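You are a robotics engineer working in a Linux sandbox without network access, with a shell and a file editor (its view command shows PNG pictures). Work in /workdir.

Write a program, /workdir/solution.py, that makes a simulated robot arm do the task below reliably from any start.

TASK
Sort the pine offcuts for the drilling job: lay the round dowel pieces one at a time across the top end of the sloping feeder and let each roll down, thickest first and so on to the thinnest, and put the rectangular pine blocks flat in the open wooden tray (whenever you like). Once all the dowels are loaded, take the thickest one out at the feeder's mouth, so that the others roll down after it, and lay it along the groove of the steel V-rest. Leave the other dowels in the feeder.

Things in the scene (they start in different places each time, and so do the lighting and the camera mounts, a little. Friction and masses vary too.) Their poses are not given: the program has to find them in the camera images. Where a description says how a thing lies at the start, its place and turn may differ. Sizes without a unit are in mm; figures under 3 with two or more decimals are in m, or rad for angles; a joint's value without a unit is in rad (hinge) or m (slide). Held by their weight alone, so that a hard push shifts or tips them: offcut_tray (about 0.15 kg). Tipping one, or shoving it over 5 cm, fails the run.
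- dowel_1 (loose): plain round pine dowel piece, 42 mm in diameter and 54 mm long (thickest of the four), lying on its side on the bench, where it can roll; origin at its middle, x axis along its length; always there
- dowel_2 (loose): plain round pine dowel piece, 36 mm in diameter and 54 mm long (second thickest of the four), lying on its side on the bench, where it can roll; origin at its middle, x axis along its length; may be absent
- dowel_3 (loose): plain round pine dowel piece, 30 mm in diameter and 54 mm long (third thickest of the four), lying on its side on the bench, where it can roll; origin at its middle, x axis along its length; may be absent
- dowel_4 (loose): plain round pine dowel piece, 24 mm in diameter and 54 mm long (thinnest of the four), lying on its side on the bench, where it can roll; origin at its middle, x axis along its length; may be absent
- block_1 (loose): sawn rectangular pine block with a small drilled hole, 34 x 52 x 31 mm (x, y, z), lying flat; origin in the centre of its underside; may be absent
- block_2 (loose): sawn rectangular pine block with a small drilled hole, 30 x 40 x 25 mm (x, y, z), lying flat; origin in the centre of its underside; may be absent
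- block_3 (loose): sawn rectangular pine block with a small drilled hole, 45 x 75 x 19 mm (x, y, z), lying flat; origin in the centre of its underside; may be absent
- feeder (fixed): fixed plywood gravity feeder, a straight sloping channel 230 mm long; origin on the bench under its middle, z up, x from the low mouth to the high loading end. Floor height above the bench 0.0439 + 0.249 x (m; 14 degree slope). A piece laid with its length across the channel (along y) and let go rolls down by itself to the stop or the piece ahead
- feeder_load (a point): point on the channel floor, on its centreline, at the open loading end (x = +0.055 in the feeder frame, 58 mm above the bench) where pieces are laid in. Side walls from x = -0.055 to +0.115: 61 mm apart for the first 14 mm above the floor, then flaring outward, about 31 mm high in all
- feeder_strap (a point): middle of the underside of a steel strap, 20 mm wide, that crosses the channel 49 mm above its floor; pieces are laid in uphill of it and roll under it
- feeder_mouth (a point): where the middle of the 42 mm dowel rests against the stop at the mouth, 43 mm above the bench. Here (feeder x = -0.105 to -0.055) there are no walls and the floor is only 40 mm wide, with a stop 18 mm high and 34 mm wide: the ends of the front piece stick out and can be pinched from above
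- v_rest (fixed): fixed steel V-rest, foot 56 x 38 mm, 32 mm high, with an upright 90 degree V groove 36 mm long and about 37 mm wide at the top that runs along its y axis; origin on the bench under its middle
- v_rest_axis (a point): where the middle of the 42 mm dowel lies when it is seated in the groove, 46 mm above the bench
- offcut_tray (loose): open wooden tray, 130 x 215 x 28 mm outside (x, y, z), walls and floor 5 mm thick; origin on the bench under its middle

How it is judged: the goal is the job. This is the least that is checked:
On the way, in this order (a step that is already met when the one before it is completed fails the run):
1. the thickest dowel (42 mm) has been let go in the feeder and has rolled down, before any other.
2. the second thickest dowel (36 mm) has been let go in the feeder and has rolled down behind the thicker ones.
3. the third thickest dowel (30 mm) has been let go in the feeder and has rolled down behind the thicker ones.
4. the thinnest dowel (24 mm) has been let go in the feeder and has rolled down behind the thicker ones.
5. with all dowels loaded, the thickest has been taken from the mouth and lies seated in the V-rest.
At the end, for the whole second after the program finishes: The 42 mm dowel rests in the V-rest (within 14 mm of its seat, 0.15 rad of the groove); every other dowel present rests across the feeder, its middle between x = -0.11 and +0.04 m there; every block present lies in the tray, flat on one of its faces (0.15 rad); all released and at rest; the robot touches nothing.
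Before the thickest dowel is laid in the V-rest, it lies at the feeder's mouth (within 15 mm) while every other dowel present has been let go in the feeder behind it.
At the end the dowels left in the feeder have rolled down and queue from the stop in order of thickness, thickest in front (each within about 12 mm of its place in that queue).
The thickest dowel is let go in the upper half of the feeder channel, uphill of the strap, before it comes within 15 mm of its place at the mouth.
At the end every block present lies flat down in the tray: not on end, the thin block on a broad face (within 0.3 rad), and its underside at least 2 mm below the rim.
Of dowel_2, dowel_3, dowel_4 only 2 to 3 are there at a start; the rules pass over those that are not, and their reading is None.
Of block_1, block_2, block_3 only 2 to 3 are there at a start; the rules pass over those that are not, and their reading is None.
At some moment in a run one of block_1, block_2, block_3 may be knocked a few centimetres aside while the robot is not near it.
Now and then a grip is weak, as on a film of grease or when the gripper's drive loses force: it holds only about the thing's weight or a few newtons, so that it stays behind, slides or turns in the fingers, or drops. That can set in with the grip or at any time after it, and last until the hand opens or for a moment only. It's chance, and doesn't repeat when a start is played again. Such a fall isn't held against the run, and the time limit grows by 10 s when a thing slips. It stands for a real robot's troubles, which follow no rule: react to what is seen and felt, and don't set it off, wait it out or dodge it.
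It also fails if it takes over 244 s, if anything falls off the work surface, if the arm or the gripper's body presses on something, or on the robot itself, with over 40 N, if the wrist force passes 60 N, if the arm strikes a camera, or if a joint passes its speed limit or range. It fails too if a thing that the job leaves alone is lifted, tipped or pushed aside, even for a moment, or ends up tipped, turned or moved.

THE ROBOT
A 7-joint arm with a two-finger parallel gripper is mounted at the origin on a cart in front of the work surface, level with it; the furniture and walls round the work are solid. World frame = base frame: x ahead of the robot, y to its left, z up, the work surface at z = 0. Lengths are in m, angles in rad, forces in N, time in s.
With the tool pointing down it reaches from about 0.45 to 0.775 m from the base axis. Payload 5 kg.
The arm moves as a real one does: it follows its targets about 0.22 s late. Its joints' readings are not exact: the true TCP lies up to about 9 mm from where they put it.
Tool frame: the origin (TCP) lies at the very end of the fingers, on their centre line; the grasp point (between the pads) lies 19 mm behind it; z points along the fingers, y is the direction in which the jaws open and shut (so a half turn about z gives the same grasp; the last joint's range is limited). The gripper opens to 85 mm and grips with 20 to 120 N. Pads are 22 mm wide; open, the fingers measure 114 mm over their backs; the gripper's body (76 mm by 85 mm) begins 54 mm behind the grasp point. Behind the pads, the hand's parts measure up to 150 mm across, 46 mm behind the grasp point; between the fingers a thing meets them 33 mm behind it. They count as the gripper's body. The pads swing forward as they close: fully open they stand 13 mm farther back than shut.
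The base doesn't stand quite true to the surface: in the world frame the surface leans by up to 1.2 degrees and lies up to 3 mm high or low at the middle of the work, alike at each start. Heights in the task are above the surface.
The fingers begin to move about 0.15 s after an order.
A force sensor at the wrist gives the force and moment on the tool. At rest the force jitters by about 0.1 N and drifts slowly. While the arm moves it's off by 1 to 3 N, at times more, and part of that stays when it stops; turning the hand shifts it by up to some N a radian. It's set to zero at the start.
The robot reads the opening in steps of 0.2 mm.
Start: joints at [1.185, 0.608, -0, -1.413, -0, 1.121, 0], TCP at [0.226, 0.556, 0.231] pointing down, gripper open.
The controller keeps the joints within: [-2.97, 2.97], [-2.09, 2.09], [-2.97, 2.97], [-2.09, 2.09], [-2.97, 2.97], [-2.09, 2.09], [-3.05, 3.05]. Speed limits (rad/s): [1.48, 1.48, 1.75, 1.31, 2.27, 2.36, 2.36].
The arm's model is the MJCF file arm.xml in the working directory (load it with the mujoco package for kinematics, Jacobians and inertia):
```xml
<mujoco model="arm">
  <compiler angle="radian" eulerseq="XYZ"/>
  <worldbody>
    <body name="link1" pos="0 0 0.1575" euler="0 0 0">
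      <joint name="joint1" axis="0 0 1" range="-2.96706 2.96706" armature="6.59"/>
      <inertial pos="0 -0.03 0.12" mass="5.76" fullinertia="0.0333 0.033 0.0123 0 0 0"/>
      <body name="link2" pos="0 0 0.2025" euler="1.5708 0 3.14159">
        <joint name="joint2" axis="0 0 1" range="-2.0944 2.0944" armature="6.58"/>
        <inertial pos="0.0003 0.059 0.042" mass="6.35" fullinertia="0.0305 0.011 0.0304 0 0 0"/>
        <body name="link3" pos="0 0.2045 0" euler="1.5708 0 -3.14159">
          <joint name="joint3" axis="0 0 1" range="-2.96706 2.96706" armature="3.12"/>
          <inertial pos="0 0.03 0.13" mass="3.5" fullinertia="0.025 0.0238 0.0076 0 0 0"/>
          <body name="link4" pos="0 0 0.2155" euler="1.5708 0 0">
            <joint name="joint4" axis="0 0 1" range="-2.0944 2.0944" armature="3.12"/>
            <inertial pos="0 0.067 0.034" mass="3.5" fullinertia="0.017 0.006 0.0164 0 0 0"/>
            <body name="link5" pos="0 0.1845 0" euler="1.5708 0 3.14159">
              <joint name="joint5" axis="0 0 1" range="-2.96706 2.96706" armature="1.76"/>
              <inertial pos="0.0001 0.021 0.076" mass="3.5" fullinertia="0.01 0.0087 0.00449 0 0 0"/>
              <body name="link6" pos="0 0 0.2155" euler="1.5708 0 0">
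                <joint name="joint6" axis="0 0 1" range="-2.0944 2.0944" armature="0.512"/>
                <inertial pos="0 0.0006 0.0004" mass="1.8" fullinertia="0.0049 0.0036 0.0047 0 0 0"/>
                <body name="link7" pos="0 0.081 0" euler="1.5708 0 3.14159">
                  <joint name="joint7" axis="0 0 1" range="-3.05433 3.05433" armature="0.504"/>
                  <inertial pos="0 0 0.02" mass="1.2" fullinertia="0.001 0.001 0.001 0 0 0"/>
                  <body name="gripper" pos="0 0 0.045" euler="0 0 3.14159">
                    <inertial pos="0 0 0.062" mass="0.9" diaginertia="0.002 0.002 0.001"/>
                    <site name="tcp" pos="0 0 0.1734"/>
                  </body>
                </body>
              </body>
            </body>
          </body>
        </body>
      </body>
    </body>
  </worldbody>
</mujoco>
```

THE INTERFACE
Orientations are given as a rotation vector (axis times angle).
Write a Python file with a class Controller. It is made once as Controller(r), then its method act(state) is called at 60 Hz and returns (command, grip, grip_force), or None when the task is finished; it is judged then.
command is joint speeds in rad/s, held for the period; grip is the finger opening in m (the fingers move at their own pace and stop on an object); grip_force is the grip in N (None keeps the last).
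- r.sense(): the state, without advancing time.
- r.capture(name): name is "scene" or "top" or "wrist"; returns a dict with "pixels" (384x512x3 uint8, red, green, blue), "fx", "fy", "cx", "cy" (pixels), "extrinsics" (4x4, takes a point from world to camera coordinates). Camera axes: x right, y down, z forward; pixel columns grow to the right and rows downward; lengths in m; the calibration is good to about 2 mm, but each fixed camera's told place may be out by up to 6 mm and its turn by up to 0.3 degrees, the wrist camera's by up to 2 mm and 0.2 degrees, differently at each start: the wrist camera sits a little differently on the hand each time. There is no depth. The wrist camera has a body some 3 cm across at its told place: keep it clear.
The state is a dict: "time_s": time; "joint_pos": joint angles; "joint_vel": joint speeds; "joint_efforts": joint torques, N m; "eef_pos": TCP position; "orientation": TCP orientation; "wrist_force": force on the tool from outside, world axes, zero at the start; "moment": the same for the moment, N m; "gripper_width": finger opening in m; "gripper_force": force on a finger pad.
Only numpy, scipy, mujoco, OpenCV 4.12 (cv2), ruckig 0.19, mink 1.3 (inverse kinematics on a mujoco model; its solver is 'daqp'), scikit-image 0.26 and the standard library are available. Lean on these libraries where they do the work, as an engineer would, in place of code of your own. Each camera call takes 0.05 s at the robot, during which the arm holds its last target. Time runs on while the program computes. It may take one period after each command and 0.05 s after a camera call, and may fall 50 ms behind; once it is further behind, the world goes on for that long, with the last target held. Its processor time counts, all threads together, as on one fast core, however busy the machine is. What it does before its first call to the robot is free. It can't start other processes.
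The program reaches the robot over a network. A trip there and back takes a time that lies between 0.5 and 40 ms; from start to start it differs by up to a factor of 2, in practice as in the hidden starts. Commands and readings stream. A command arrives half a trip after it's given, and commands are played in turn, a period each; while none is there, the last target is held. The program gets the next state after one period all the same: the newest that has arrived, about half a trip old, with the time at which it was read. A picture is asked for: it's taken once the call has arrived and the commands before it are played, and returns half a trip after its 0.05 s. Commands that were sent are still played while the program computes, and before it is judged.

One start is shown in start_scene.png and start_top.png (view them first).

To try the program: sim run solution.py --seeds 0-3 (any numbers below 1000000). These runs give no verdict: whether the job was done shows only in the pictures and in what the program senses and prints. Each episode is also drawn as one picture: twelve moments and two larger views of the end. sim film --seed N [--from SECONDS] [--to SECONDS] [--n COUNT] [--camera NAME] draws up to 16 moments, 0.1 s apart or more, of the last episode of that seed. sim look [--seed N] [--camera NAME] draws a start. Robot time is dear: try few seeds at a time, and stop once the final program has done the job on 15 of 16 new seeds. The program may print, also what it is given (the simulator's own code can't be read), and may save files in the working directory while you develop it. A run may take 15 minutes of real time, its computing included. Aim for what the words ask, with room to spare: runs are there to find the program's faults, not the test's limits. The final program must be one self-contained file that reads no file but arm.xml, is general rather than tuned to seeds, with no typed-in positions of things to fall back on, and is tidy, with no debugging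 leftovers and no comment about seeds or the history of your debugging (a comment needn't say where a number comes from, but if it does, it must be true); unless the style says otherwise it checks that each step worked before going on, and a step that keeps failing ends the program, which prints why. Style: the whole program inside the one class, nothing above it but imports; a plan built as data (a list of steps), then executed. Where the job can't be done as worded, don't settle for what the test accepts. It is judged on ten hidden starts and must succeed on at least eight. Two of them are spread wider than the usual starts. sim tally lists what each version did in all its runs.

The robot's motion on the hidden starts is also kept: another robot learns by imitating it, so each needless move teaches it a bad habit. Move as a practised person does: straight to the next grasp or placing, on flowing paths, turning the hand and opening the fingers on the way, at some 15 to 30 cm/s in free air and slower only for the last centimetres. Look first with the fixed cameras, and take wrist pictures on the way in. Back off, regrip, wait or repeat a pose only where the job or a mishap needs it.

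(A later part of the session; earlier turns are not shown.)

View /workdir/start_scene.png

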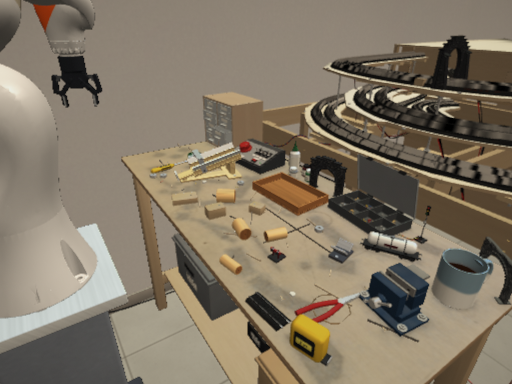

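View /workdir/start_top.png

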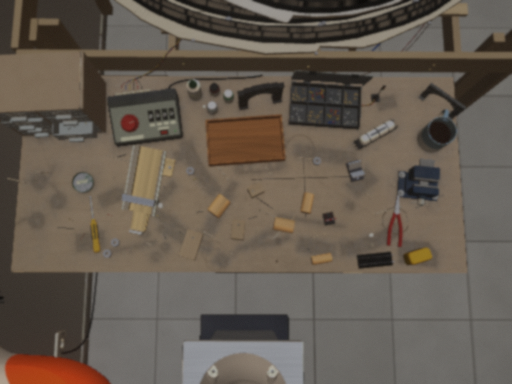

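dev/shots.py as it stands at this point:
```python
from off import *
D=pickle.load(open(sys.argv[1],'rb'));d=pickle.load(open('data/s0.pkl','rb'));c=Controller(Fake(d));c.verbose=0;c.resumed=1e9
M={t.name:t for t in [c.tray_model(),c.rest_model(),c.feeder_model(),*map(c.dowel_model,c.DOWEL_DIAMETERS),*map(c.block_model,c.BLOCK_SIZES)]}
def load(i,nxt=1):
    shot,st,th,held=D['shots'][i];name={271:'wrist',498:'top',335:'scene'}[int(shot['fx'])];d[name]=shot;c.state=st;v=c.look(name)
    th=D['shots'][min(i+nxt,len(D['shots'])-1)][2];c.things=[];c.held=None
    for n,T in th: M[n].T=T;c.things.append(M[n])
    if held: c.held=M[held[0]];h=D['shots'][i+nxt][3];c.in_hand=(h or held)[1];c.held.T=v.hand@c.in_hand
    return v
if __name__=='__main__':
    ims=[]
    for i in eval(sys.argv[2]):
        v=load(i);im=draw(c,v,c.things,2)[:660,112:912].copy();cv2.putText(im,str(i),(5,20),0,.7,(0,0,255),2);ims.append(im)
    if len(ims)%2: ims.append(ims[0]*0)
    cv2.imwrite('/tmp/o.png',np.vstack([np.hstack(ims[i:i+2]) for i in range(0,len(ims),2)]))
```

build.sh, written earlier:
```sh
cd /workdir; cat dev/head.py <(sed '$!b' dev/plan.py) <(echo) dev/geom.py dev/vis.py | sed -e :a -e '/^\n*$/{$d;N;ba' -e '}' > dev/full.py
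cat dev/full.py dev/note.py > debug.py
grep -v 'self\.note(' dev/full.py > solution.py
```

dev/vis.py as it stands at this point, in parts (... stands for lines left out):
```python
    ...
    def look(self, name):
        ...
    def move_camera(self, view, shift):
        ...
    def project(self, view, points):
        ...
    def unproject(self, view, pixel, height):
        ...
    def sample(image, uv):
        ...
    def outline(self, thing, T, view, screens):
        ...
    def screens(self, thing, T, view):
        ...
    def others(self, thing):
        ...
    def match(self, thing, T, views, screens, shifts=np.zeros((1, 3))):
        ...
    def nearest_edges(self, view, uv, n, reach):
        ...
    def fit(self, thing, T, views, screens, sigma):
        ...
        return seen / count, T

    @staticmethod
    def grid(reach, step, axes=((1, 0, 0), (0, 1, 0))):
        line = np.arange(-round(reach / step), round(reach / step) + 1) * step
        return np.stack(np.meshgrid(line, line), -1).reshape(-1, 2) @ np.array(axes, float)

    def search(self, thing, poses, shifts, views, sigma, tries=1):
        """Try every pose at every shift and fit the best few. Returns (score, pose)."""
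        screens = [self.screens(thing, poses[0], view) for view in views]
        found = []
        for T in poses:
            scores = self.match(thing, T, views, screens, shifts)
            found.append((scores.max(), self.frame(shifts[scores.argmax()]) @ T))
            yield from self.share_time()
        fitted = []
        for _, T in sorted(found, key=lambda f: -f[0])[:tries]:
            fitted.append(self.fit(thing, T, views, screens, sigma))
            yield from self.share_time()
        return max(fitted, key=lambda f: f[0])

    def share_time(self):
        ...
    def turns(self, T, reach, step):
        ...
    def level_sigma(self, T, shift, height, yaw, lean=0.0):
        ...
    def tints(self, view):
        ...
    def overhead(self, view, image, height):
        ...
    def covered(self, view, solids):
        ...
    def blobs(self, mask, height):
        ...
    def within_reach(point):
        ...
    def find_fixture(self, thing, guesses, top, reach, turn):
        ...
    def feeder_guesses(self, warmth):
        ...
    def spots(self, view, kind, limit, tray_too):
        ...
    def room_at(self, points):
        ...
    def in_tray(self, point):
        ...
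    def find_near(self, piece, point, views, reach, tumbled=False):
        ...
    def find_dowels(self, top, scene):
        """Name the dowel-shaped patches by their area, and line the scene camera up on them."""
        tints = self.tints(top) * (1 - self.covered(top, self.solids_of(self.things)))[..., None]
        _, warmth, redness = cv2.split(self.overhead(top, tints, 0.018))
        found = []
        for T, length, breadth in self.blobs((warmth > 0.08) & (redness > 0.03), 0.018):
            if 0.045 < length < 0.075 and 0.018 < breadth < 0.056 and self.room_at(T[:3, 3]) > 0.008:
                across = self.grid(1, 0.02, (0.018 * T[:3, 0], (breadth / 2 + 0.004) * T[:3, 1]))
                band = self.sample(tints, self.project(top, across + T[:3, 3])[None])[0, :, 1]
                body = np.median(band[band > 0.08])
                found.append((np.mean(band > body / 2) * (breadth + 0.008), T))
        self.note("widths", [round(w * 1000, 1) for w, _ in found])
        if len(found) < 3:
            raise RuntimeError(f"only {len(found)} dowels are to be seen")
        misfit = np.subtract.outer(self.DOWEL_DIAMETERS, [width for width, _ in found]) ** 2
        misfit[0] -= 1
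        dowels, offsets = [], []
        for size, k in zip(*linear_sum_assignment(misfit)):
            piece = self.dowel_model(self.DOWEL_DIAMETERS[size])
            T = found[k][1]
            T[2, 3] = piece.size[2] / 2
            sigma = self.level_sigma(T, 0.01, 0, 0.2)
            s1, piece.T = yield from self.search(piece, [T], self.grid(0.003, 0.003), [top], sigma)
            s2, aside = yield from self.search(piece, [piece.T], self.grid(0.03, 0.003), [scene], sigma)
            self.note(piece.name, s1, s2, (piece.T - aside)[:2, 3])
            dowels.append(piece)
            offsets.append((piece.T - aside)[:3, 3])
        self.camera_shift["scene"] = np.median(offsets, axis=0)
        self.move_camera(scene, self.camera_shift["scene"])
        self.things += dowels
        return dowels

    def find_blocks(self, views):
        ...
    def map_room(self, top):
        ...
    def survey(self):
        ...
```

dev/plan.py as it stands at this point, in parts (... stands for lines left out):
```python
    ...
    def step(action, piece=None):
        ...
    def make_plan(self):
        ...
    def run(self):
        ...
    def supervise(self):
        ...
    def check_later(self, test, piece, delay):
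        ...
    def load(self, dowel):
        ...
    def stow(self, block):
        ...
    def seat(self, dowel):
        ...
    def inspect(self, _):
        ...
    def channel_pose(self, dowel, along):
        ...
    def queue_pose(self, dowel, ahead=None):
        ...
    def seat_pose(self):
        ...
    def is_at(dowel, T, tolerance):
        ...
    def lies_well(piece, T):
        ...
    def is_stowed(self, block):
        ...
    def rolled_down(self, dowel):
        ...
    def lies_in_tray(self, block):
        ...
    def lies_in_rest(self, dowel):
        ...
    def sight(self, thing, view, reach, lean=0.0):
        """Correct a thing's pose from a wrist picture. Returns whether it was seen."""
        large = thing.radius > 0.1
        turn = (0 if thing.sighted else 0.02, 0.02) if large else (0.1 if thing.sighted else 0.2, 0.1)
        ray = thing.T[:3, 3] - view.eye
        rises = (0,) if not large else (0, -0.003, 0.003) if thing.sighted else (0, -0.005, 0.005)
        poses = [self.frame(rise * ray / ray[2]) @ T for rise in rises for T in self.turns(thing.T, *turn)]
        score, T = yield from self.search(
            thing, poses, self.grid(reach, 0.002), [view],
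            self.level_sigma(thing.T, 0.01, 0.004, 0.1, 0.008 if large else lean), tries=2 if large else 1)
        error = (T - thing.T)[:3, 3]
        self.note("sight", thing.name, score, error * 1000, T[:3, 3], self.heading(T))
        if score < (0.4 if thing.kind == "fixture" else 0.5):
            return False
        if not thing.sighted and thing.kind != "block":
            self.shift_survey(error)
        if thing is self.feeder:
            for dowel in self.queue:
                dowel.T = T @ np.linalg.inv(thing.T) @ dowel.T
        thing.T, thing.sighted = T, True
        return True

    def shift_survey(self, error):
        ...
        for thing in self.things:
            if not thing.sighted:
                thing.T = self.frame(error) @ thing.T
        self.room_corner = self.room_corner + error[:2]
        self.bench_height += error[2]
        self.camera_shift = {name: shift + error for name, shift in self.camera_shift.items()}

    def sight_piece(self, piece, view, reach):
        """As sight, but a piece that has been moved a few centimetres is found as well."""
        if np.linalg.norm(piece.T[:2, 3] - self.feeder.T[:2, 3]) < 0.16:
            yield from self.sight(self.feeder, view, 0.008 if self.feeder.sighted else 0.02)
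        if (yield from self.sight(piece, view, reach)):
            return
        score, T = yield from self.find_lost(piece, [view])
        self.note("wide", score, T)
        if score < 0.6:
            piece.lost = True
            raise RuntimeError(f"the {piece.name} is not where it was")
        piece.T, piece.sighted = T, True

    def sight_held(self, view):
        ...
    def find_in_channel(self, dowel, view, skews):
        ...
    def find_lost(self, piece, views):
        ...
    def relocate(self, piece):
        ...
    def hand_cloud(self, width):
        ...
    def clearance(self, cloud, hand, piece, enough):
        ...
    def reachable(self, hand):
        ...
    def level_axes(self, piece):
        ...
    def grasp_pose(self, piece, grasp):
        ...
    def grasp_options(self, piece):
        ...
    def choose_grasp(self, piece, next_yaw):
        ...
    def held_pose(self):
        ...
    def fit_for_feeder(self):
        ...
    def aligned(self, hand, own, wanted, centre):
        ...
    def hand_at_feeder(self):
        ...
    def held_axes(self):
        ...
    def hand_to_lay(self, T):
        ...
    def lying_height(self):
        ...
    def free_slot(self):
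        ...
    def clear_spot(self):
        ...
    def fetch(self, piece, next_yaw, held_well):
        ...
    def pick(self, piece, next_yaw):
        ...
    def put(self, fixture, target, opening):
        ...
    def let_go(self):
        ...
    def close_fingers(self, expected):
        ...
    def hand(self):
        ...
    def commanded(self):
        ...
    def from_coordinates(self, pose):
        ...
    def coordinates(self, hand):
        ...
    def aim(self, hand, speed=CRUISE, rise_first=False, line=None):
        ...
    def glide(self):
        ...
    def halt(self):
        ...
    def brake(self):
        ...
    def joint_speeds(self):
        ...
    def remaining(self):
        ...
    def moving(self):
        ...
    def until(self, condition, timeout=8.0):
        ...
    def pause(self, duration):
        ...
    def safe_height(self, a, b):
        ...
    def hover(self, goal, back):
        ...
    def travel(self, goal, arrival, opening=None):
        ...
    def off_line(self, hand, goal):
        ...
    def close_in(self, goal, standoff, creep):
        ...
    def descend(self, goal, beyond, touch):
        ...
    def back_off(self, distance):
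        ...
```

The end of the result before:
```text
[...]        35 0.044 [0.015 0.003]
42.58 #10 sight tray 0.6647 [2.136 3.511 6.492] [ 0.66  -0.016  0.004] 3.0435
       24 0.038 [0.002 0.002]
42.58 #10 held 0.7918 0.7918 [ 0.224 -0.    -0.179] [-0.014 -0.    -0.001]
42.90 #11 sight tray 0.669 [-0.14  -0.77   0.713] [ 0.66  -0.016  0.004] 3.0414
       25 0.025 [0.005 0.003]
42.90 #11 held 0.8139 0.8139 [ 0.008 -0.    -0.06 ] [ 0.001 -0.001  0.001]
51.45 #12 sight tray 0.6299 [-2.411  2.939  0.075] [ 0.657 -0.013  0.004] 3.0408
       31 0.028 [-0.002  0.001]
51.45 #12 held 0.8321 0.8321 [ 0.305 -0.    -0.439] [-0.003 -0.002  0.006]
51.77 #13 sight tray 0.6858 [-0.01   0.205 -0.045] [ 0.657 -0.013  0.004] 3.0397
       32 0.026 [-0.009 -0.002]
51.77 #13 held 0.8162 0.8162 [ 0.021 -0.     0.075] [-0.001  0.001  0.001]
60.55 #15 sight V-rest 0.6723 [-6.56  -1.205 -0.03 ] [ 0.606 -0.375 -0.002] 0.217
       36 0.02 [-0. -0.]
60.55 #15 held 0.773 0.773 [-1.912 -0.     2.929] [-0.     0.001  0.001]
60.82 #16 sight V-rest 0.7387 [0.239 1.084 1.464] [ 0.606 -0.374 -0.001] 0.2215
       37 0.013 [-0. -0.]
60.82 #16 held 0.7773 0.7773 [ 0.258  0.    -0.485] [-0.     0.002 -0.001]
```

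```bash
cd /workdir; python - <<'E'
s=open('dev/vis.py').read()
s=s.replace('''        misfit = np.subtract.outer(self.DOWEL_DIAMETERS, [width for width, _ in found]) ** 2
''','''        widths = np.array([width for width, _ in found])
        widths *= min(self.DOWEL_DIAMETERS[0] / widths.max(), 1.07)
        misfit = np.subtract.outer(self.DOWEL_DIAMETERS, widths) ** 2
''')
open('dev/vis.py','w').write(s)
s=open('dev/plan.py').read()
s=s.replace('''        if (yield from self.sight(piece, view, reach)):
            return
''','''        if not piece.sighted:
            yield from self.confirm_size(piece, view, reach)
        if (yield from self.sight(piece, view, min(reach, 0.01))):
            return
''')
s=s.replace('''    def sight_piece(self''','''    def confirm_size(self, piece, view, reach):
        """First close look at a piece: take another, unclaimed size if that fits clearly better."""
        if piece.kind == "dowel":
            models = [self.dowel_model(d) for d in self.DOWEL_DIAMETERS if abs(d - piece.size[1]) < 0.007]
        else:
            models = [self.block_model(size) for size in self.BLOCK_SIZES]
        taken = [t.name for t in self.things]
        found = []
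        for model in [piece] + [m for m in models if m.name not in taken]:
            T = self.frame((0, 0, (model.size[2] - piece.size[2]) / 2)) @ piece.T
            screens = [self.screens(piece, T, view)]
            score, T = yield from self.search(model, self.turns(T, 0.2, 0.1), self.grid(reach, 0.002), [view],
                                              self.level_sigma(T, 0.01, 0.003, 0.1), screens=screens)
            found.append((score + 0.08 * (model is piece), T, model))
            if score > 0.7:
                break
        score, T, model = max(found, key=lambda f: f[0])
        self.note("size", [round(f[0], 2) for f in found], model.name, (T - piece.T)[:3, 3] * 1000)
        if score > 0.62:
            if piece.kind == "dowel" and model is piece:
                self.shift_survey((T - piece.T)[:3, 3])
            vars(piece).update(vars(model), T=T, sighted=True)

    def sight_piece(self''')
s=s.replace("        if not thing.sighted and thing.kind != \"block\":","        if not thing.sighted and thing.kind == \"fixture\":")
s=s.replace("(0.1 if thing.sighted else 0.2, 0.1)","(0.1, 0.1)")
open('dev/plan.py','w').write(s)
s=open('dev/vis.py').read()
s=s.replace("sigma, tries=1):","sigma, tries=1, screens=None):").replace("        screens = [self.screens(thing, poses[0]","        screens = screens or [self.screens(thing, poses[0]")
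open('dev/vis.py','w').write(s)
E
bash dev/build.sh; cat > dev/go.sh <<'E'
cd /workdir; bash dev/build.sh; sim run ${2:-debug.py} --seeds $1 > /tmp/out_$1.txt 2>&1
python - $1 <<'P'
import sys,glob,os,pickle,re
txt=open(f'/tmp/out_{sys.argv[1]}.txt').read()
seeds=[int(s) for s in re.findall(r'^seed (\d+): ran',txt,re.M)];fs=sorted(glob.glob('data/run1*.pkl'))
ends={int(s):float(t) for s,t in re.findall(r'^seed (\d+): ran \(([\d.]+) s',txt,re.M)}
for f in fs:
    t=pickle.load(open(f,'rb'))['log'][-1][0]['time_s']
    s=seeds[fs.index(f)] if len(fs)==len(seeds) else min(ends,key=lambda k:abs(ends[k]-t-1))
    os.rename(f,f'data/r{s}.pkl')
P
E
time bash dev/go.sh 1-3; grep -vE " (held|sight (feeder|tray)) " /tmp/out_1-3.txt
```

```text
seed 1: ran (43.2 s, 2.07 s of it while the program computed)
  peaks (forces smoothed over 0.04 s; joint_speed as a share of its limit): {'wrist_N': 35.61, 'joint_speed': 0.65}
  printed:
    0.05 #1 tray [0.46] [ 0.662 -0.001 -0.   ]
    0.05 #1 feeder [0.59, 0.62] [0.524 0.289 0.   ]
    0.05 #1 V-rest [0.34, 0.51] [ 0.488 -0.301 -0.   ]
    0.05 #1 widths [29.3, 23.2, 35.9, 41.4]
    0.05 #1 42 mm dowel 0.6775 0.7688 [-0.002  0.015]
    0.05 #1 36 mm dowel 0.7333 0.7439 [-0.004  0.013]
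    0.05 #1 30 mm dowel 0.6991 0.7774 [-0.003  0.011]
    0.05 #1 24 mm dowel 0.7298 0.5724 [-0.005  0.009]
    0.05 #1 block 75 mm block 0.6652 [ 0.479 -0.198  0.009]
    0.05 #1 block 40 mm block 0.5458 [ 0.531 -0.096  0.013]
    0.05 #1 step load 42 mm dowel
    0.05 #1 grasp {'axis': 1.0, 'turn': -1.571, 'roll': 0.0, 'pitch': 0.0, 'width': 0.042, 'opening': 0.064} 0.0133
    3.28 #2 size [0.87] 42 mm dowel [ 7.913 -5.364 -1.151]
    3.30 #2 sight 42 mm dowel 0.797 [ 0.05  -0.23  -0.512] [0.393 0.196 0.019] 0.9421
    3.32 #2 grasp {'axis': 1.0, 'turn': -1.571, 'roll': 0.0, 'pitch': 0.0, 'width': 0.042, 'opening': 0.064} 0.0128
    3.60 #3 sight 42 mm dowel 0.8515 [-0.246  0.389  0.602] [0.393 0.196 0.02 ] 0.9476
    4.48 #3 descend 1.3924 0.4562 0.0176
    4.87 #3 gripped 0.0414 20.7327 [-0.922 -0.883  7.808]
    7.47 #5 descend -0.53 5.9247 0.0541
    7.93 #5 step load 36 mm dowel
    7.97 #5 grasp {'axis': 1.0, 'turn': -1.571, 'roll': 0.12, 'pitch': 0.0, 'width': 0.036, 'opening': 0.058} 0.0286
    8.76 #6 rolled 0.7681 [ 0.    -0.004 -0.   ]
    9.29 #7 size [0.88] 36 mm dowel [ 1.667 -2.639 -2.66 ]
    9.31 #7 sight 36 mm dowel 0.7992 [ 0.103 -0.402 -0.707] [0.446 0.003 0.019] 2.8249
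    9.34 #7 grasp {'axis': 1.0, 'turn': -1.571, 'roll': 0.12, 'pitch': 0.0, 'width': 0.036, 'opening': 0.058} 0.028
    9.71 #8 sight 36 mm dowel 0.7928 [ 1.07  -0.243 -1.291] [0.447 0.003 0.018] 2.8321
    10.54 #8 descend 1.4096 -0.1316 0.1021
    10.93 #8 gripped 0.0352 20.9568 [-0.998  1.104  7.626]
    13.93 #10 descend 0.1018 9.0886 0.0651
    14.39 #10 step load 30 mm dowel
    14.41 #10 grasp {'axis': 1.0, 'turn': -1.571, 'roll': 0.0, 'pitch': 0.0, 'width': 0.03, 'opening': 0.052} 0.0468
    15.21 #11 rolled 0.6666 [-0.002 -0.001 -0.   ]
    15.44 #12 size [0.89] 30 mm dowel [-2.602  0.857 -0.818]
    15.46 #12 sight 30 mm dowel 0.807 [-0.062 -0.192 -0.329] [0.524 0.084 0.015] 0.4689
    15.47 #12 grasp {'axis': 1.0, 'turn': -1.571, 'roll': 0.0, 'pitch': 0.0, 'width': 0.03, 'opening': 0.052} 0.0467
    15.93 #13 sight 30 mm dowel 0.7899 [-0.026  0.746  0.353] [0.524 0.085 0.016] 0.4754
    16.68 #13 descend 1.4761 0.5773 0.0336
    17.06 #13 gripped 0.0293 21.2389 [-1.672 -0.234  5.548]
    19.71 #15 descend 0.0784 3.1268 0.0681
    20.18 #15 step load 24 mm dowel
    20.29 #15 grasp {'axis': 0.0, 'turn': -1.571, 'roll': 0.0, 'pitch': -0.25, 'width': 0.054, 'opening': 0.076} 0.0038
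    20.99 #16 rolled 0.7416 [-0.002 -0.001 -0.   ]
    21.11 #17 size [0.87] 24 mm dowel [ 0.984 -0.033  1.371]
    21.11 #17 sight 24 mm dowel 0.7966 [-0.02   0.161  0.839] [0.524 0.21  0.015] -3.128
    21.27 #17 grasp {'axis': 0.0, 'turn': -1.571, 'roll': 0.0, 'pitch': -0.25, 'width': 0.054, 'opening': 0.076} 0.0026
    21.94 #18 sight 24 mm dowel 0.8076 [-0.385 -0.43  -0.319] [0.524 0.21  0.015] -3.1251
    22.66 #18 descend 1.3847 0.3507 0.1158
    23.04 #18 gripped 0.0536 20.0434 [-0.64  -0.231  6.456]
    25.71 #20 descend -2.6124 12.558 0.0281
    26.21 #20 grasp {'axis': 1.0, 'turn': 1.571, 'roll': 0.12, 'pitch': 0.0, 'width': 0.024, 'opening': 0.046} 0.0063
    27.43 #21 sight 24 mm dowel 0.8155 [0.012 1.014 1.401] [0.524 0.172 0.013] -3.1185
    27.47 #21 grasp {'axis': 1.0, 'turn': 1.571, 'roll': 0.12, 'pitch': 0.0, 'width': 0.024, 'opening': 0.046} 0.0069
    27.90 #22 sight 24 mm dowel 0.7995 [-0.201  1.168 -0.188] [0.524 0.173 0.013] -3.1117
    28.62 #22 descend 1.404 0.2511 0.0668
    29.00 #22 gripped 0.023 21.459 [-1.282 -0.546  4.683]
    32.05 #24 descend -0.108 4.5923 0.0717
    32.52 #24 step stow 40 mm block
    32.55 #24 grasp {'axis': 0.0, 'turn': 1.571, 'roll': 0.0, 'pitch': 0.0, 'width': 0.03, 'opening': 0.052} 0.021
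    33.33 #25 rolled 0.7281 [-0.002 -0.     0.   ]
    34.22 #26 size [0.68, 0.53] 40 mm block [ 2.492 -1.308 -0.238]
    34.23 #26 sight 40 mm block 0.6081 [ 0.089 -0.369 -0.468] [ 0.543 -0.105  0.014] 0.3262
    34.27 #26 grasp {'axis': 0.0, 'turn': 1.571, 'roll': 0.0, 'pitch': 0.0, 'width': 0.03, 'opening': 0.052} 0.0181
    34.70 #27 sight 40 mm block 0.6697 [-1.356 -1.923 -3.157] [ 0.542 -0.107  0.011] 0.3252
    35.45 #27 descend 1.3512 1.2147 0.0311
    35.83 #27 gripped 0.0296 21.4538 [-1.146  0.672  6.957]
    38.28 #29 descend -2.6363 0.0751 0.0079
    38.75 #29 step stow 75 mm block
    38.75 #29 grasp {'axis': 0.0, 'turn': 1.571, 'roll': 0.0, 'pitch': 0.0, 'width': 0.045, 'opening': 0.067} 0.016
    39.12 #30 sight 40 mm block 0.8246 [-0.27   0.624 -0.175] [ 0.657 -0.082  0.019] -0.0596
    39.87 #31 size [0.27, 0.22] 75 mm block [19.888 10.58   0.576]
    39.88 #31 sight 75 mm block 0.1682 [ 4.641  9.517 -0.18 ] [ 0.494 -0.198  0.013] -1.3196
    40.47 #31 wide 0.2958 [ 0.386 -0.07   0.014]
    40.5 s, stow: the 75 mm block is not where it was
    40.47 #31 step stow 75 mm block
    41.17 #32 relocate ['wrist'] 0.3199 [ 0.367 -0.182  0.026] [-1.  0. -0.]
    41.17 #34 relocate ['scene', 'top'] 0.6684 [ 0.458 -0.163  0.014] [-0. -0.  1.]
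    41.17 #34 grasp None 0.0
    41.2 s, stow: there is no room to grasp the 75 mm block
    41.17 #34 step stow 75 mm block
    41.17 #34 grasp None 0.0
    41.2 s, stow: there is no room to grasp the 75 mm block
    41.17 #34 step stow 75 mm block
    41.17 #34 grasp None 0.0
    41.2 s, stow: there is no room to grasp the 75 mm block
    41.17 #34 step stow 75 mm block
    41.17 #34 grasp None 0.0
    41.2 s, stow: there is no room to grasp the 75 mm block
    Stopped: this step keeps failing
seed 2: stopped at 55.08 s: the arm or the gripper's body pressed on something with over 40 N (arm wrist1 on vice_c7) (55.08 s, 1.33 s of it while the program computed)
  peaks (forces smoothed over 0.04 s; joint_speed as a share of its limit): {'wrist_N': 55.15, 'joint_speed': 0.84}
  printed:
    0.05 #1 tray [0.46] [ 0.614 -0.025  0.   ]
    0.05 #1 feeder [0.53, 0.62] [0.46  0.278 0.   ]
    0.05 #1 V-rest [0.33, 0.65] [ 0.526 -0.303 -0.   ]
    0.05 #1 widths [26.0, 41.4, 35.2]
    0.05 #1 42 mm dowel 0.7251 0.7676 [0.01  0.004]
    0.05 #1 36 mm dowel 0.7119 0.8026 [0.01  0.003]
    0.05 #1 24 mm dowel 0.7149 0.7737 [ 0.009 -0.001]
    0.05 #1 block 75 mm block 0.7241 [0.407 0.165 0.009]
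    0.05 #1 block 52 mm block 0.6931 [ 0.375 -0.242  0.015]
    0.05 #1 block 40 mm block 0.5744 [ 0.488 -0.127  0.013]
    0.05 #1 step load 42 mm dowel
    0.05 #1 grasp {'axis': 1.0, 'turn': -1.571, 'roll': 0.0, 'pitch': 0.0, 'width': 0.042, 'opening': 0.064} 0.0072
    3.67 #2 size [0.83] 42 mm dowel [ 4.476 -5.28  -1.099]
    3.68 #2 sight 42 mm dowel 0.754 [ 0.231 -0.23  -0.436] [0.458 0.    0.019] 2.6469
    3.72 #2 grasp {'axis': 1.0, 'turn': -1.571, 'roll': 0.0, 'pitch': 0.0, 'width': 0.042, 'opening': 0.064} 0.0072
    4.00 #3 sight 42 mm dowel 0.729 [-0.248  1.194 -0.326] [0.457 0.001 0.019] 2.6366
    4.90 #3 descend 1.3713 -0.0814 0.0396
    5.28 #3 gripped 0.0414 20.9516 [-1.392 -0.227  6.971]
    8.12 #5 descend 0.3673 2.6103 0.0782
    8.58 #5 step load 36 mm dowel
    8.60 #5 grasp {'axis': 1.0, 'turn': -1.571, 'roll': 0.0, 'pitch': 0.0, 'width': 0.036, 'opening': 0.058} 0.0117
    9.40 #6 rolled 0.7322 [-0.003 -0.004 -0.001]
    10.22 #7 size [0.81] 36 mm dowel [-2.425 -8.532 -4.321]
    10.24 #7 sight 36 mm dowel 0.7435 [-0.375 -1.384 -1.803] [ 0.417 -0.117  0.014] 1.0722
    10.26 #7 grasp {'axis': 1.0, 'turn': -1.571, 'roll': 0.0, 'pitch': 0.0, 'width': 0.036, 'opening': 0.058} 0.0119
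    10.64 #8 sight 36 mm dowel 0.7672 [0.2   1.752 1.74 ] [ 0.417 -0.115  0.016] 1.0724
    11.47 #8 descend 1.4108 0.4551 0.0196
    11.86 #8 gripped 0.0353 21.1331 [-0.985  0.24   7.143]
    15.24 #10 descend -1.1601 26.1667 0.0612
    15.71 #10 step load 24 mm dowel
    15.72 #10 grasp {'axis': 1.0, 'turn': -1.571, 'roll': 0.0, 'pitch': 0.0, 'width': 0.024, 'opening': 0.046} 0.0421
    16.52 #11 rolled 0.7578 [-0.002 -0.002 -0.   ]
    17.77 #12 size [0.61, 0.52] 24 mm dowel [ 0.183 -4.012 -0.012]
    17.79 #12 sight 24 mm dowel 0.5265 [ 0.181 -4.018 -0.021] [ 0.575 -0.23   0.01 ] 0.8158
    17.79 #12 grasp {'axis': 1.0, 'turn': -1.571, 'roll': 0.0, 'pitch': 0.0, 'width': 0.024, 'opening': 0.046} 0.0482
    18.24 #13 sight 24 mm dowel 0.7874 [-0.984  4.796  3.233] [ 0.574 -0.225  0.013] 0.7349
    19.18 #13 descend 1.4354 0.5353 0.055
    19.56 #13 gripped 0.0232 21.3178 [-0.729  0.198  3.463]
    23.24 #15 descend -1.5603 27.3381 0.043
    23.71 #15 step stow 75 mm block
    23.71 #15 grasp {'axis': 0.0, 'turn': 1.571, 'roll': 0.0, 'pitch': 0.0, 'width': 0.045, 'opening': 0.067} 0.0149
    24.52 #16 rolled 0.6147 [-0.002 -0.001 -0.001]
    24.91 #17 size [0.87] 75 mm block [ 1.393  6.238 -0.203]
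    24.93 #17 sight 75 mm block 0.7985 [-0.035  0.009 -0.029] [0.41  0.164 0.007] 1.2415
    24.93 #17 grasp {'axis': 0.0, 'turn': 1.571, 'roll': 0.0, 'pitch': 0.0, 'width': 0.045, 'opening': 0.067} 0.0082
    25.61 #18 sight 75 mm block 0.806 [ 0.893  1.909 -0.532] [0.411 0.166 0.007] 1.2493
    26.27 #18 descend 1.4628 0.0859 0.0737
    26.66 #18 gripped 0.0447 19.6108 [-1.781 -0.528 10.086]
    29.64 #20 descend -2.1921 7.7876 0.0325
    30.11 #20 step stow 40 mm block
    30.12 #20 grasp {'axis': 1.0, 'turn': -1.571, 'roll': 0.0, 'pitch': 0.0, 'width': 0.04, 'opening': 0.062} 0.0109
    30.48 #21 sight 75 mm block 0.832 [0.208 1.037 1.699] [0.622 0.028 0.017] -0.0888
    31.06 #22 size [0.65] 40 mm block [ 1.243  1.217 -0.468]
    31.07 #22 sight 40 mm block 0.5935 [-0.219 -0.699 -0.843] [ 0.491 -0.131  0.015] 1.5028
    31.11 #22 grasp {'axis': 1.0, 'turn': -1.571, 'roll': 0.0, 'pitch': 0.0, 'width': 0.04, 'opening': 0.062} 0.0103
    31.53 #23 sight 40 mm block 0.6874 [ 0.291 -1.8   -4.427] [ 0.491 -0.133  0.011] 1.4881
    32.30 #23 descend 1.3122 0.7335 0.0327
    32.68 #23 gripped 0.0397 19.2982 [-1.973  0.244  8.823]
    35.17 #25 descend -2.5315 -0.2666 0.0156
    35.63 #25 step stow 52 mm block
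    35.65 #25 grasp {'axis': 0.0, 'turn': -1.571, 'roll': 0.0, 'pitch': 0.0, 'width': 0.034, 'opening': 0.056} 0.006
    36.00 #26 sight 40 mm block 0.8311 [-0.193  0.701  0.34 ] [ 0.605 -0.035  0.018] 1.5026
    37.33 #27 size [0.73] 52 mm block [-4.238 -0.562 -3.721]
    37.35 #27 sight 52 mm block 0.6836 [-1.592 -0.821 -3.329] [ 0.371 -0.248  0.012] 0.6943
    37.45 #27 grasp {'axis': 0.0, 'turn': -1.571, 'roll': 0.0, 'pitch': 0.5, 'width': 0.034, 'opening': 0.046} 0.002
    38.35 #28 sight 52 mm block 0.7617 [-0.61   2.928 -1.081] [ 0.37  -0.245  0.011] 0.6959
    39.32 #28 descend 1.3349 0.3575 0.1639
    39.65 #28 gripped 0.0338 19.8278 [-0.384 -0.652  6.018]
    42.05 #30 descend 23.4475 22.2111 0.9525
    42.3 s, stow: the 52 mm block was stopped above its place
    42.28 #30 step stow 52 mm block
    44.87 #32 descend 5.2016 14.8483 0.2116
    45.33 #32 step seat 42 mm dowel
    45.35 #32 grasp {'axis': 0.0, 'turn': -1.571, 'roll': 0.0, 'pitch': 0.0, 'width': 0.054, 'opening': 0.076} 0.006
    45.70 #33 sight 52 mm block 0.4854 [-1.49  -3.692  1.073] [ 0.597 -0.092  0.029] -0.0683
    45.7 s, stow: the 52 mm block is not in its place
    45.70 #33 step stow 52 mm block
    46.78 #34 relocate ['wrist'] 0.6783 [ 0.596 -0.089  0.034] [-0.  1.  0.]
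    46.78 #34 grasp {'axis': 2.0, 'turn': -1.571, 'roll': 0.0, 'pitch': -0.75, 'width': 0.031, 'opening': 0.053} 0.0065
    47.07 #35 sight 52 mm block 0.6999 [-0.053 -0.023  1.035] [ 0.596 -0.089  0.035] 1.5003
    47.08 #35 grasp {'axis': 2.0, 'turn': -1.571, 'roll': 0.0, 'pitch': -0.75, 'width': 0.031, 'opening': 0.053} 0.0064
    47.90 #36 sight 52 mm block 0.5002 [ 1.519  5.533 -0.181] [ 0.597 -0.084  0.035] 1.4871
    48.95 #36 descend 1.4431 0.7087 0.0723
    49.32 #36 gripped 0.0336 23.0383 [-0.878  1.104  1.848]
    52.82 #38 descend 45.9365 20.3233 3.0813
    53.1 s, stow: the 52 mm block was stopped above its place
    53.07 #38 step stow 52 mm block
seed 3: stopped at 34.74 s: the force at the wrist passed 60 N (34.74 s, 1.36 s of it while the program computed)
  peaks (forces smoothed over 0.04 s; joint_speed as a share of its limit): {'wrist_N': 64.24, 'joint_speed': 0.67}
  printed:
    0.12 #1 tray [0.43] [ 0.677 -0.007  0.   ]
    0.12 #1 feeder [0.57, 0.62] [0.531 0.26  0.   ]
    0.12 #1 V-rest [0.25, 0.56] [ 0.617 -0.281 -0.   ]
    0.12 #1 widths [39.8, 28.5, 22.9]
    0.12 #1 42 mm dowel 0.6798 0.7092 [0.006 0.001]
    0.12 #1 30 mm dowel 0.6513 0.751 [ 0.005 -0.   ]
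    0.12 #1 24 mm dowel 0.6701 0.6896 [0.005 0.006]
    0.12 #1 block 52 mm block 0.6881 [ 0.442 -0.299  0.016]
    0.12 #1 block 40 mm block 0.5622 [ 0.552 -0.122  0.013]
    0.12 #1 step load 42 mm dowel
    0.12 #1 grasp {'axis': 1.0, 'turn': 1.571, 'roll': 0.0, 'pitch': 0.0, 'width': 0.042, 'opening': 0.064} 0.016
    3.98 #2 size [0.86] 42 mm dowel [5.122 3.529 1.895]
    3.99 #2 sight 42 mm dowel 0.7922 [0.017 0.246 0.796] [0.534 0.006 0.024] 2.788
    4.03 #2 grasp {'axis': 1.0, 'turn': 1.571, 'roll': 0.0, 'pitch': 0.0, 'width': 0.042, 'opening': 0.064} 0.0166
    4.26 #3 sight 42 mm dowel 0.8319 [ 0.029 -0.005 -0.259] [0.534 0.006 0.023] 2.7936
    5.16 #3 descend 1.3912 0.7787 0.0545
    5.54 #3 gripped 0.0412 20.713 [-1.251 -0.3    5.653]
    8.62 #5 descend 0.0785 4.4854 0.0357
    9.09 #5 step load 30 mm dowel
    9.11 #5 grasp {'axis': 1.0, 'turn': -1.571, 'roll': 0.0, 'pitch': 0.0, 'width': 0.03, 'opening': 0.052} 0.027
    9.91 #6 rolled 0.7618 [-0.001 -0.002 -0.   ]
    10.68 #7 size [0.88] 30 mm dowel [-0.827 -2.019 -2.005]
    10.70 #7 sight 30 mm dowel 0.8094 [-0.339 -0.487 -0.85 ] [ 0.481 -0.105  0.016] 0.5092
    10.73 #7 grasp {'axis': 1.0, 'turn': -1.571, 'roll': 0.0, 'pitch': 0.0, 'width': 0.03, 'opening': 0.052} 0.0265
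    11.15 #8 sight 30 mm dowel 0.8097 [-0.283 -0.448 -0.249] [ 0.481 -0.105  0.016] 0.5251
    11.92 #8 descend 1.3848 0.7694 0.0207
    12.30 #8 gripped 0.0293 21.3276 [-1.181  0.242  5.423]
    15.50 #10 descend 0.2619 2.6254 0.0542
    15.97 #10 step load 24 mm dowel
    15.97 #10 grasp {'axis': 1.0, 'turn': -1.571, 'roll': 0.0, 'pitch': 0.0, 'width': 0.024, 'opening': 0.046} 0.0251
    16.78 #11 rolled 0.689 [-0.001 -0.001  0.   ]
    16.97 #12 size [0.81] 24 mm dowel [-0.089  3.599 -1.335]
    16.98 #12 sight 24 mm dowel 0.7409 [-0.733 -0.855 -2.133] [0.403 0.174 0.011] 0.1724
    17.00 #12 grasp {'axis': 1.0, 'turn': -1.571, 'roll': 0.0, 'pitch': 0.0, 'width': 0.024, 'opening': 0.046} 0.0215
    17.57 #13 sight 24 mm dowel 0.814 [0.02  0.082 0.4  ] [0.403 0.174 0.011] 0.1841
    18.32 #13 descend 1.434 0.7868 0.0332
    18.70 #13 gripped 0.023 21.4857 [-0.949 -0.533  5.951]
    21.40 #15 descend -0.1124 4.6585 0.0731
    21.87 #15 step stow 40 mm block
    21.88 #15 grasp {'axis': 0.0, 'turn': 1.571, 'roll': 0.0, 'pitch': 0.0, 'width': 0.03, 'opening': 0.052} 0.0268
    22.68 #16 rolled 0.6676 [-0.001 -0.001  0.   ]
    23.50 #17 size [0.75, 0.26] 40 mm block [ 0.449 -6.568 -1.751]
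    23.50 #17 sight 40 mm block 0.6855 [-0.226 -1.194 -1.755] [ 0.558 -0.123  0.01 ] -0.4042
    23.53 #17 grasp {'axis': 0.0, 'turn': 1.571, 'roll': 0.0, 'pitch': 0.0, 'width': 0.03, 'opening': 0.052} 0.0276
    24.00 #18 sight 40 mm block 0.6957 [-0.959  1.727  0.207] [ 0.557 -0.121  0.01 ] -0.412
    24.72 #18 descend 1.4758 0.0114 0.0603
    25.10 #18 gripped 0.0296 25.1104 [ 2.539 -1.14   7.824]
    27.57 #20 descend -2.5224 -0.5334 0.0226
    28.03 #20 step stow 52 mm block
    28.05 #20 grasp {'axis': 0.0, 'turn': 1.571, 'roll': 0.0, 'pitch': 0.0, 'width': 0.034, 'opening': 0.056} 0.011
    28.40 #21 sight 40 mm block 0.8223 [-0.335  0.854 -0.157] [ 0.679 -0.076  0.02 ] 0.0803
    29.40 #22 size [0.76, 0.49] 52 mm block [-2.94  -2.431 -5.423]
    29.42 #22 sight 52 mm block 0.7067 [-0.507 -1.258 -2.334] [ 0.447 -0.301  0.013] 0.5516
    29.47 #22 grasp {'axis': 1.0, 'turn': -1.571, 'roll': 0.0, 'pitch': 0.0, 'width': 0.052, 'opening': 0.074} 0.033
    30.94 #23 sight 52 mm block 0.7906 [-1.121  0.145  0.5  ] [ 0.446 -0.301  0.013] 0.5505
    31.74 #23 descend 1.3685 0.3265 0.0335
    32.12 #23 gripped 0.0519 19.6704 [-1.205  0.905  7.882]
    34.69 #25 descend 20.2798 26.9267 0.358
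seed 1 drawn, picture: /workdir/pics/film_22_1.png
seed 2 drawn, picture: /workdir/pics/film_22_2.png
seed 3 drawn, picture: /workdir/pics/film_22_3.png
3 run

real	3m17.121s
user	0m0.553s
sys	0m0.256s
```

```bash
cd /workdir; grep -E " (held|sight (tray)) " /tmp/out_1-3.txt | grep -vE "^\s+[0-9]\.|^\s+1[0-9]\." ; ls data/r*; python dev/shots.py data/r1.pkl 17,18,26,27,31,32
```

View /tmp/o.png

```bash
cd /workdir; sim film --seed 3 --from 32.5 --to 34.7 --n 8 --camera wrist; sim film --seed 2 --from 40 --to 55 --n 16 --camera wrist
```

```text
    23.93 #19 held 0.8161 0.8161 [-0.703  0.     3.868] [ 0.    -0.     0.002]
    24.54 #20 held 0.6225 0.6225 [-0.052  0.     0.15 ] [-0.     0.     0.001]
    30.70 #23 held 0.7387 0.7387 [-0.485  0.     0.081] [-0.    -0.003  0.003]
    31.02 #24 held 0.7739 0.7739 [ 0.049  0.    -0.035] [0.    0.003 0.   ]
    36.78 #28 sight tray 0.6565 [ 1.087 -2.864  2.214] [ 0.673 -0.011  0.004] 3.0962
    36.78 #28 held 0.7465 0.7465 [ 0.332 -0.    -0.232] [-0.029 -0.002 -0.002]
    37.10 #29 sight tray 0.7079 [-0.011  0.017 -0.58 ] [ 0.673 -0.011  0.004] 3.0951
    37.12 #29 held 0.7831 0.7831 [-0.219 -0.     0.468] [-0.002 -0.002 -0.002]
    21.88 #14 held 0.7037 0.7037 [ 0.303 -0.    -0.322] [-0.     0.039 -0.004]
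    22.16 #15 held 0.711 0.711 [-0.081  0.     0.202] [0.    0.001 0.001]
    28.18 #19 sight tray 0.6027 [0.54  3.047 5.103] [ 0.616 -0.029  0.003] 3.057
    28.19 #19 held 0.8355 0.8355 [-0.211 -0.     0.869] [-0.03  -0.002 -0.004]
    28.49 #20 sight tray 0.7548 [ 1.363 -0.304 -0.177] [ 0.617 -0.029  0.003] 3.0623
    28.51 #20 held 0.8619 0.8619 [ 0.059  0.    -0.204] [ 0.002 -0.001 -0.001]
    33.73 #24 sight tray 0.6143 [ 1.778 -1.221 -1.627] [ 0.619 -0.03   0.002] 3.0669
    33.75 #24 held 0.751 0.751 [-0.854 -0.     1.71 ] [-0.001  0.021  0.   ]
    34.02 #25 sight tray 0.7298 [-1.13   1.749  1.031] [ 0.618 -0.029  0.003] 3.0696
    34.02 #25 held 0.763 0.763 [ 0.034  0.    -0.089] [-0.002  0.001 -0.001]
    41.23 #29 sight tray 0.6862 [-3.108  4.284 -4.028] [ 0.615 -0.024 -0.001] 3.0726
    41.25 #29 held 0.6711 0.6711 [-1.067  0.    -1.923] [-0.014  0.001  0.002]
    41.68 #30 sight tray 0.7449 [-1.525 -1.084  2.836] [ 0.613 -0.026  0.001] 3.0712
    41.68 #30 held 0.7011 0.7011 [-0.279 -0.     0.416] [0.002 0.001 0.002]
    42.68 #31 sight tray 0.7302 [-0.336 -1.78   0.942] [ 0.613 -0.027  0.002] 3.0737
    42.72 #31 held 0.5852 0.7166 [ 0.075 -0.093  0.647] [ 0.82  -0.003 -0.   ]
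    44.07 #32 sight tray 0.726 [2.385 0.215 0.387] [ 0.615 -0.027  0.003] 3.0705
    44.07 #32 held 0.6691 0.6691 [-0.951 -0.     2.971] [ 0.001 -0.    -0.   ]
    51.65 #37 held 0.4646 0.4646 [-0.452 -0.     1.933] [ 0.     0.002 -0.015]
    52.32 #38 held 0.5218 0.5218 [-0.97   0.     0.753] [0.    0.004 0.02 ]
    53.48 #39 held 0.3842 0.4973 [16.337 -0.256 10.985] [ 0.002 -0.002 -0.33 ]
    54.73 #40 held 0.5126 0.5126 [ 0.437 -0.    -0.313] [-0.    -0.002 -0.014]
    20.00 #14 held 0.7862 0.7862 [-0.524  0.     0.235] [ 0.     0.005 -0.001]
    20.37 #15 held 0.7421 0.7421 [-0.016  0.     0.046] [0.    0.002 0.   ]
    26.08 #19 sight tray 0.5484 [ 2.274 -4.598  3.368] [ 0.686 -0.004  0.004] -3.0558
    26.10 #19 held 0.7474 0.7474 [ 0.52  -0.    -1.275] [-0.022 -0.002 -0.003]
    26.40 #20 sight tray 0.6728 [-0.4    0.542  0.622] [ 0.685 -0.004  0.005] -3.0563
    26.42 #20 held 0.7477 0.7477 [ 0.049  0.    -0.146] [-0.001 -0.001 -0.002]
    33.98 #24 sight tray 0.6765 [-1.064 -0.633 -0.229] [ 0.684 -0.005  0.005] -3.0565
    33.99 #24 held 0.7928 0.7928 [-0.217 -0.    -0.29 ] [-0.002  0.006 -0.   ]
    34.26 #25 sight tray 0.6587 [0.296 0.732 0.359] [ 0.684 -0.004  0.005] -3.0566
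    34.26 #25 held 0.7694 0.7694 [ 0.025 -0.    -0.116] [-0.002  0.001 -0.001]
data/r0a.pkl
data/r1.pkl
```

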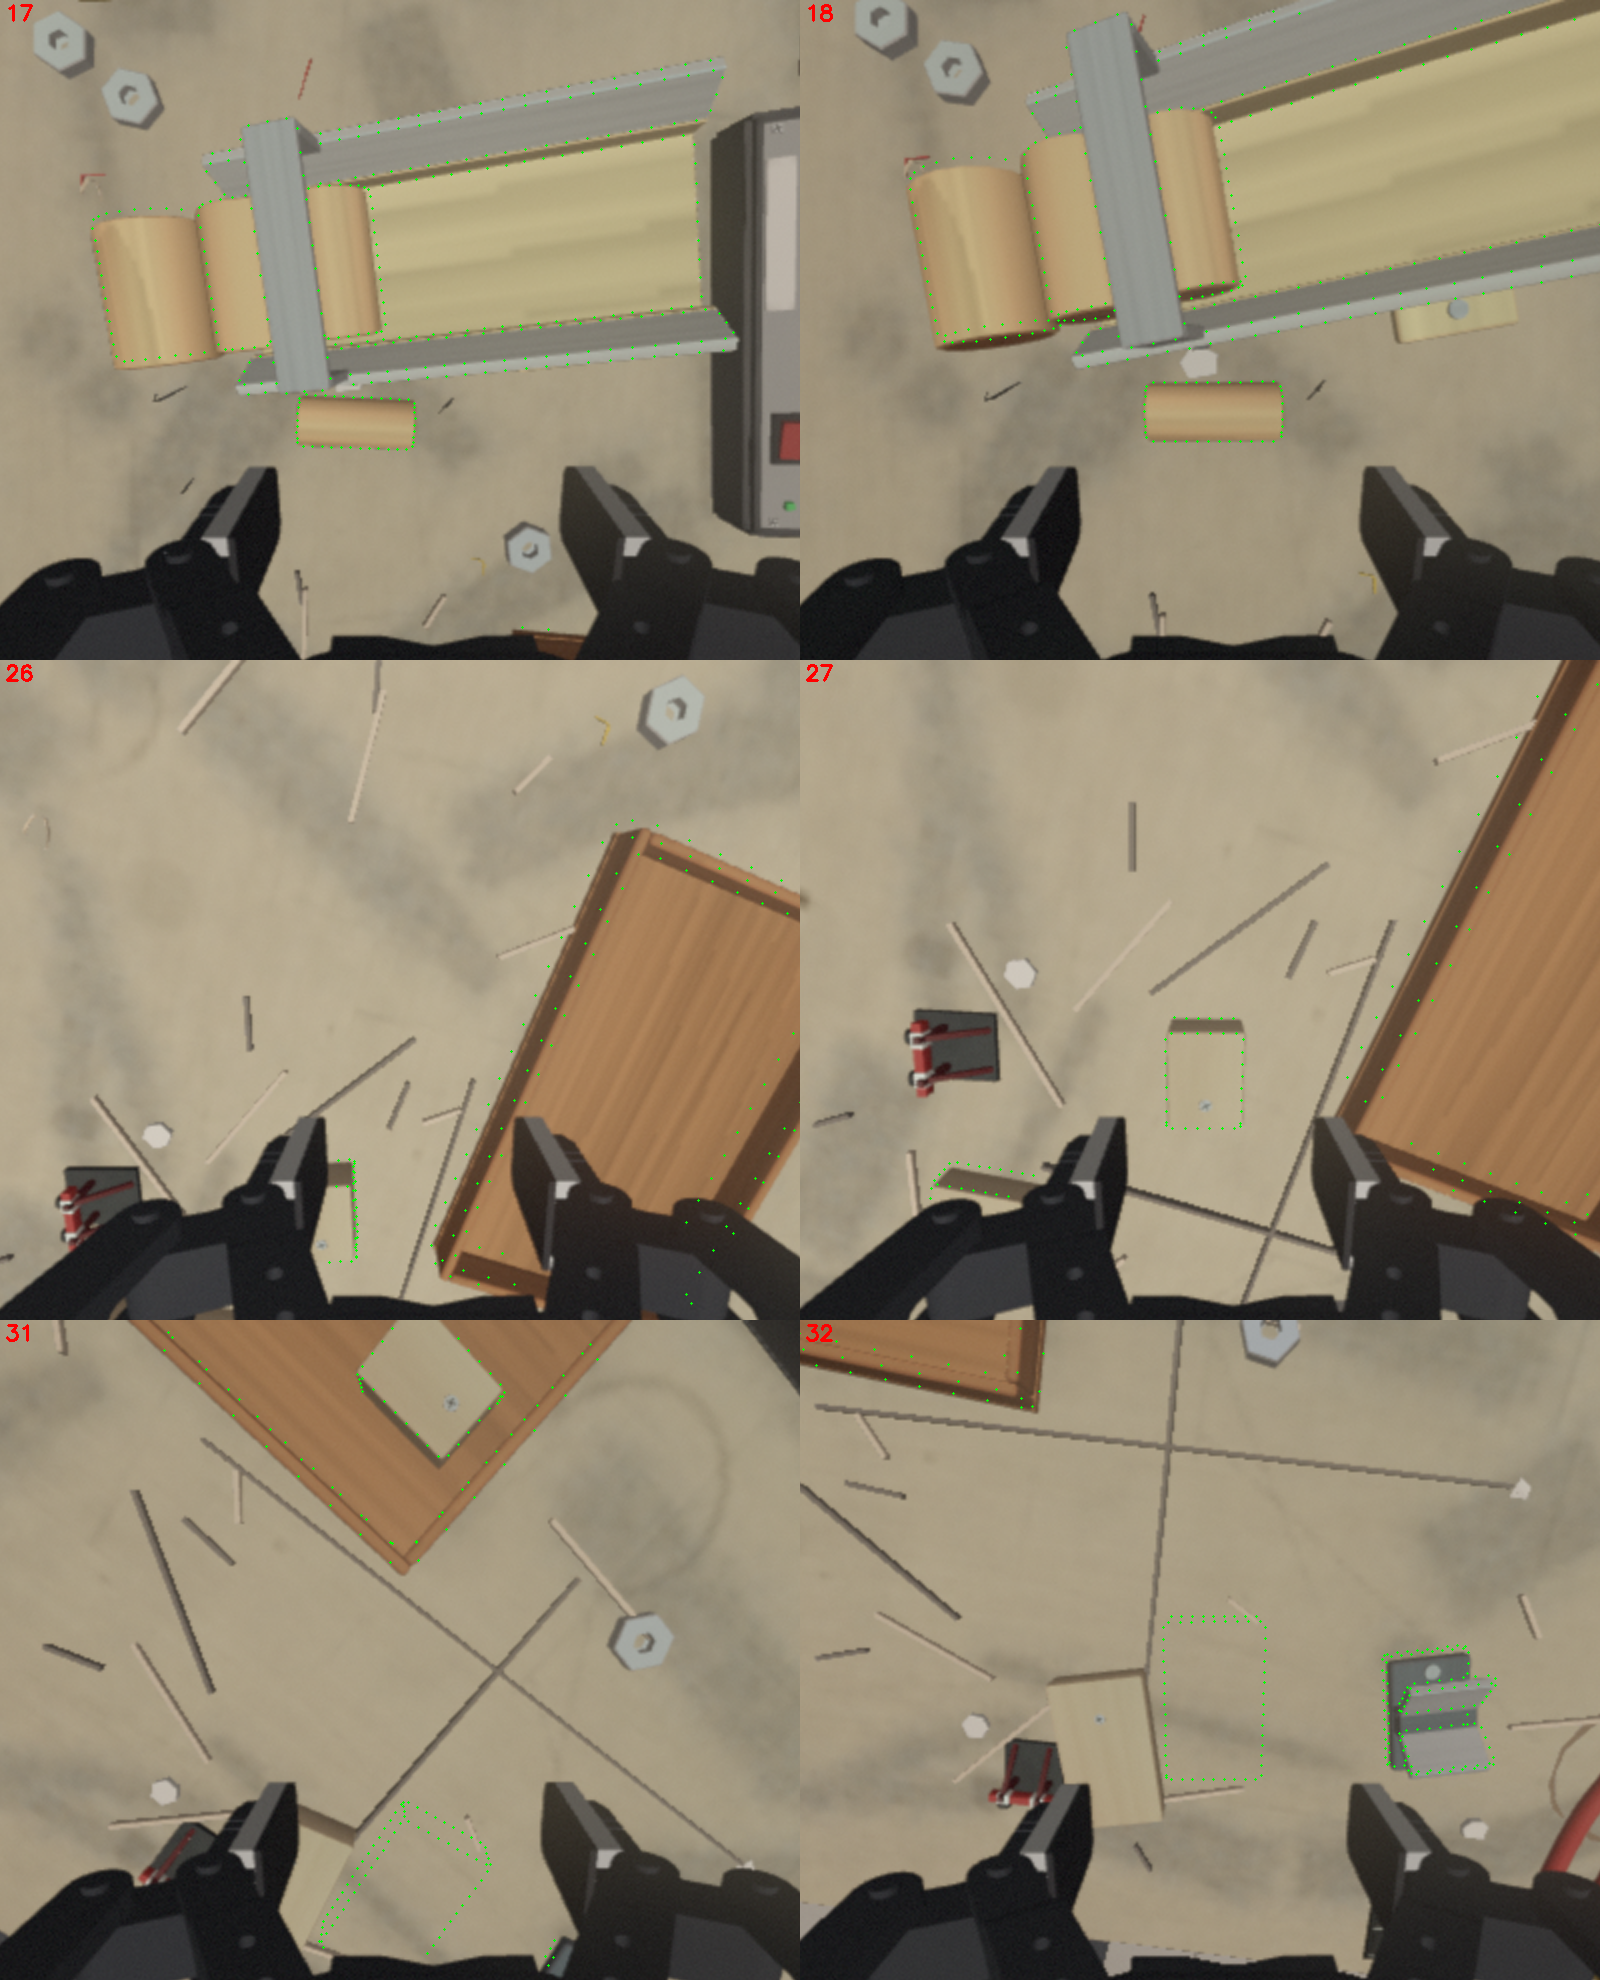

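```text
picture: /workdir/pics/part_0_3.png
picture: /workdir/pics/part_1_2.png
```

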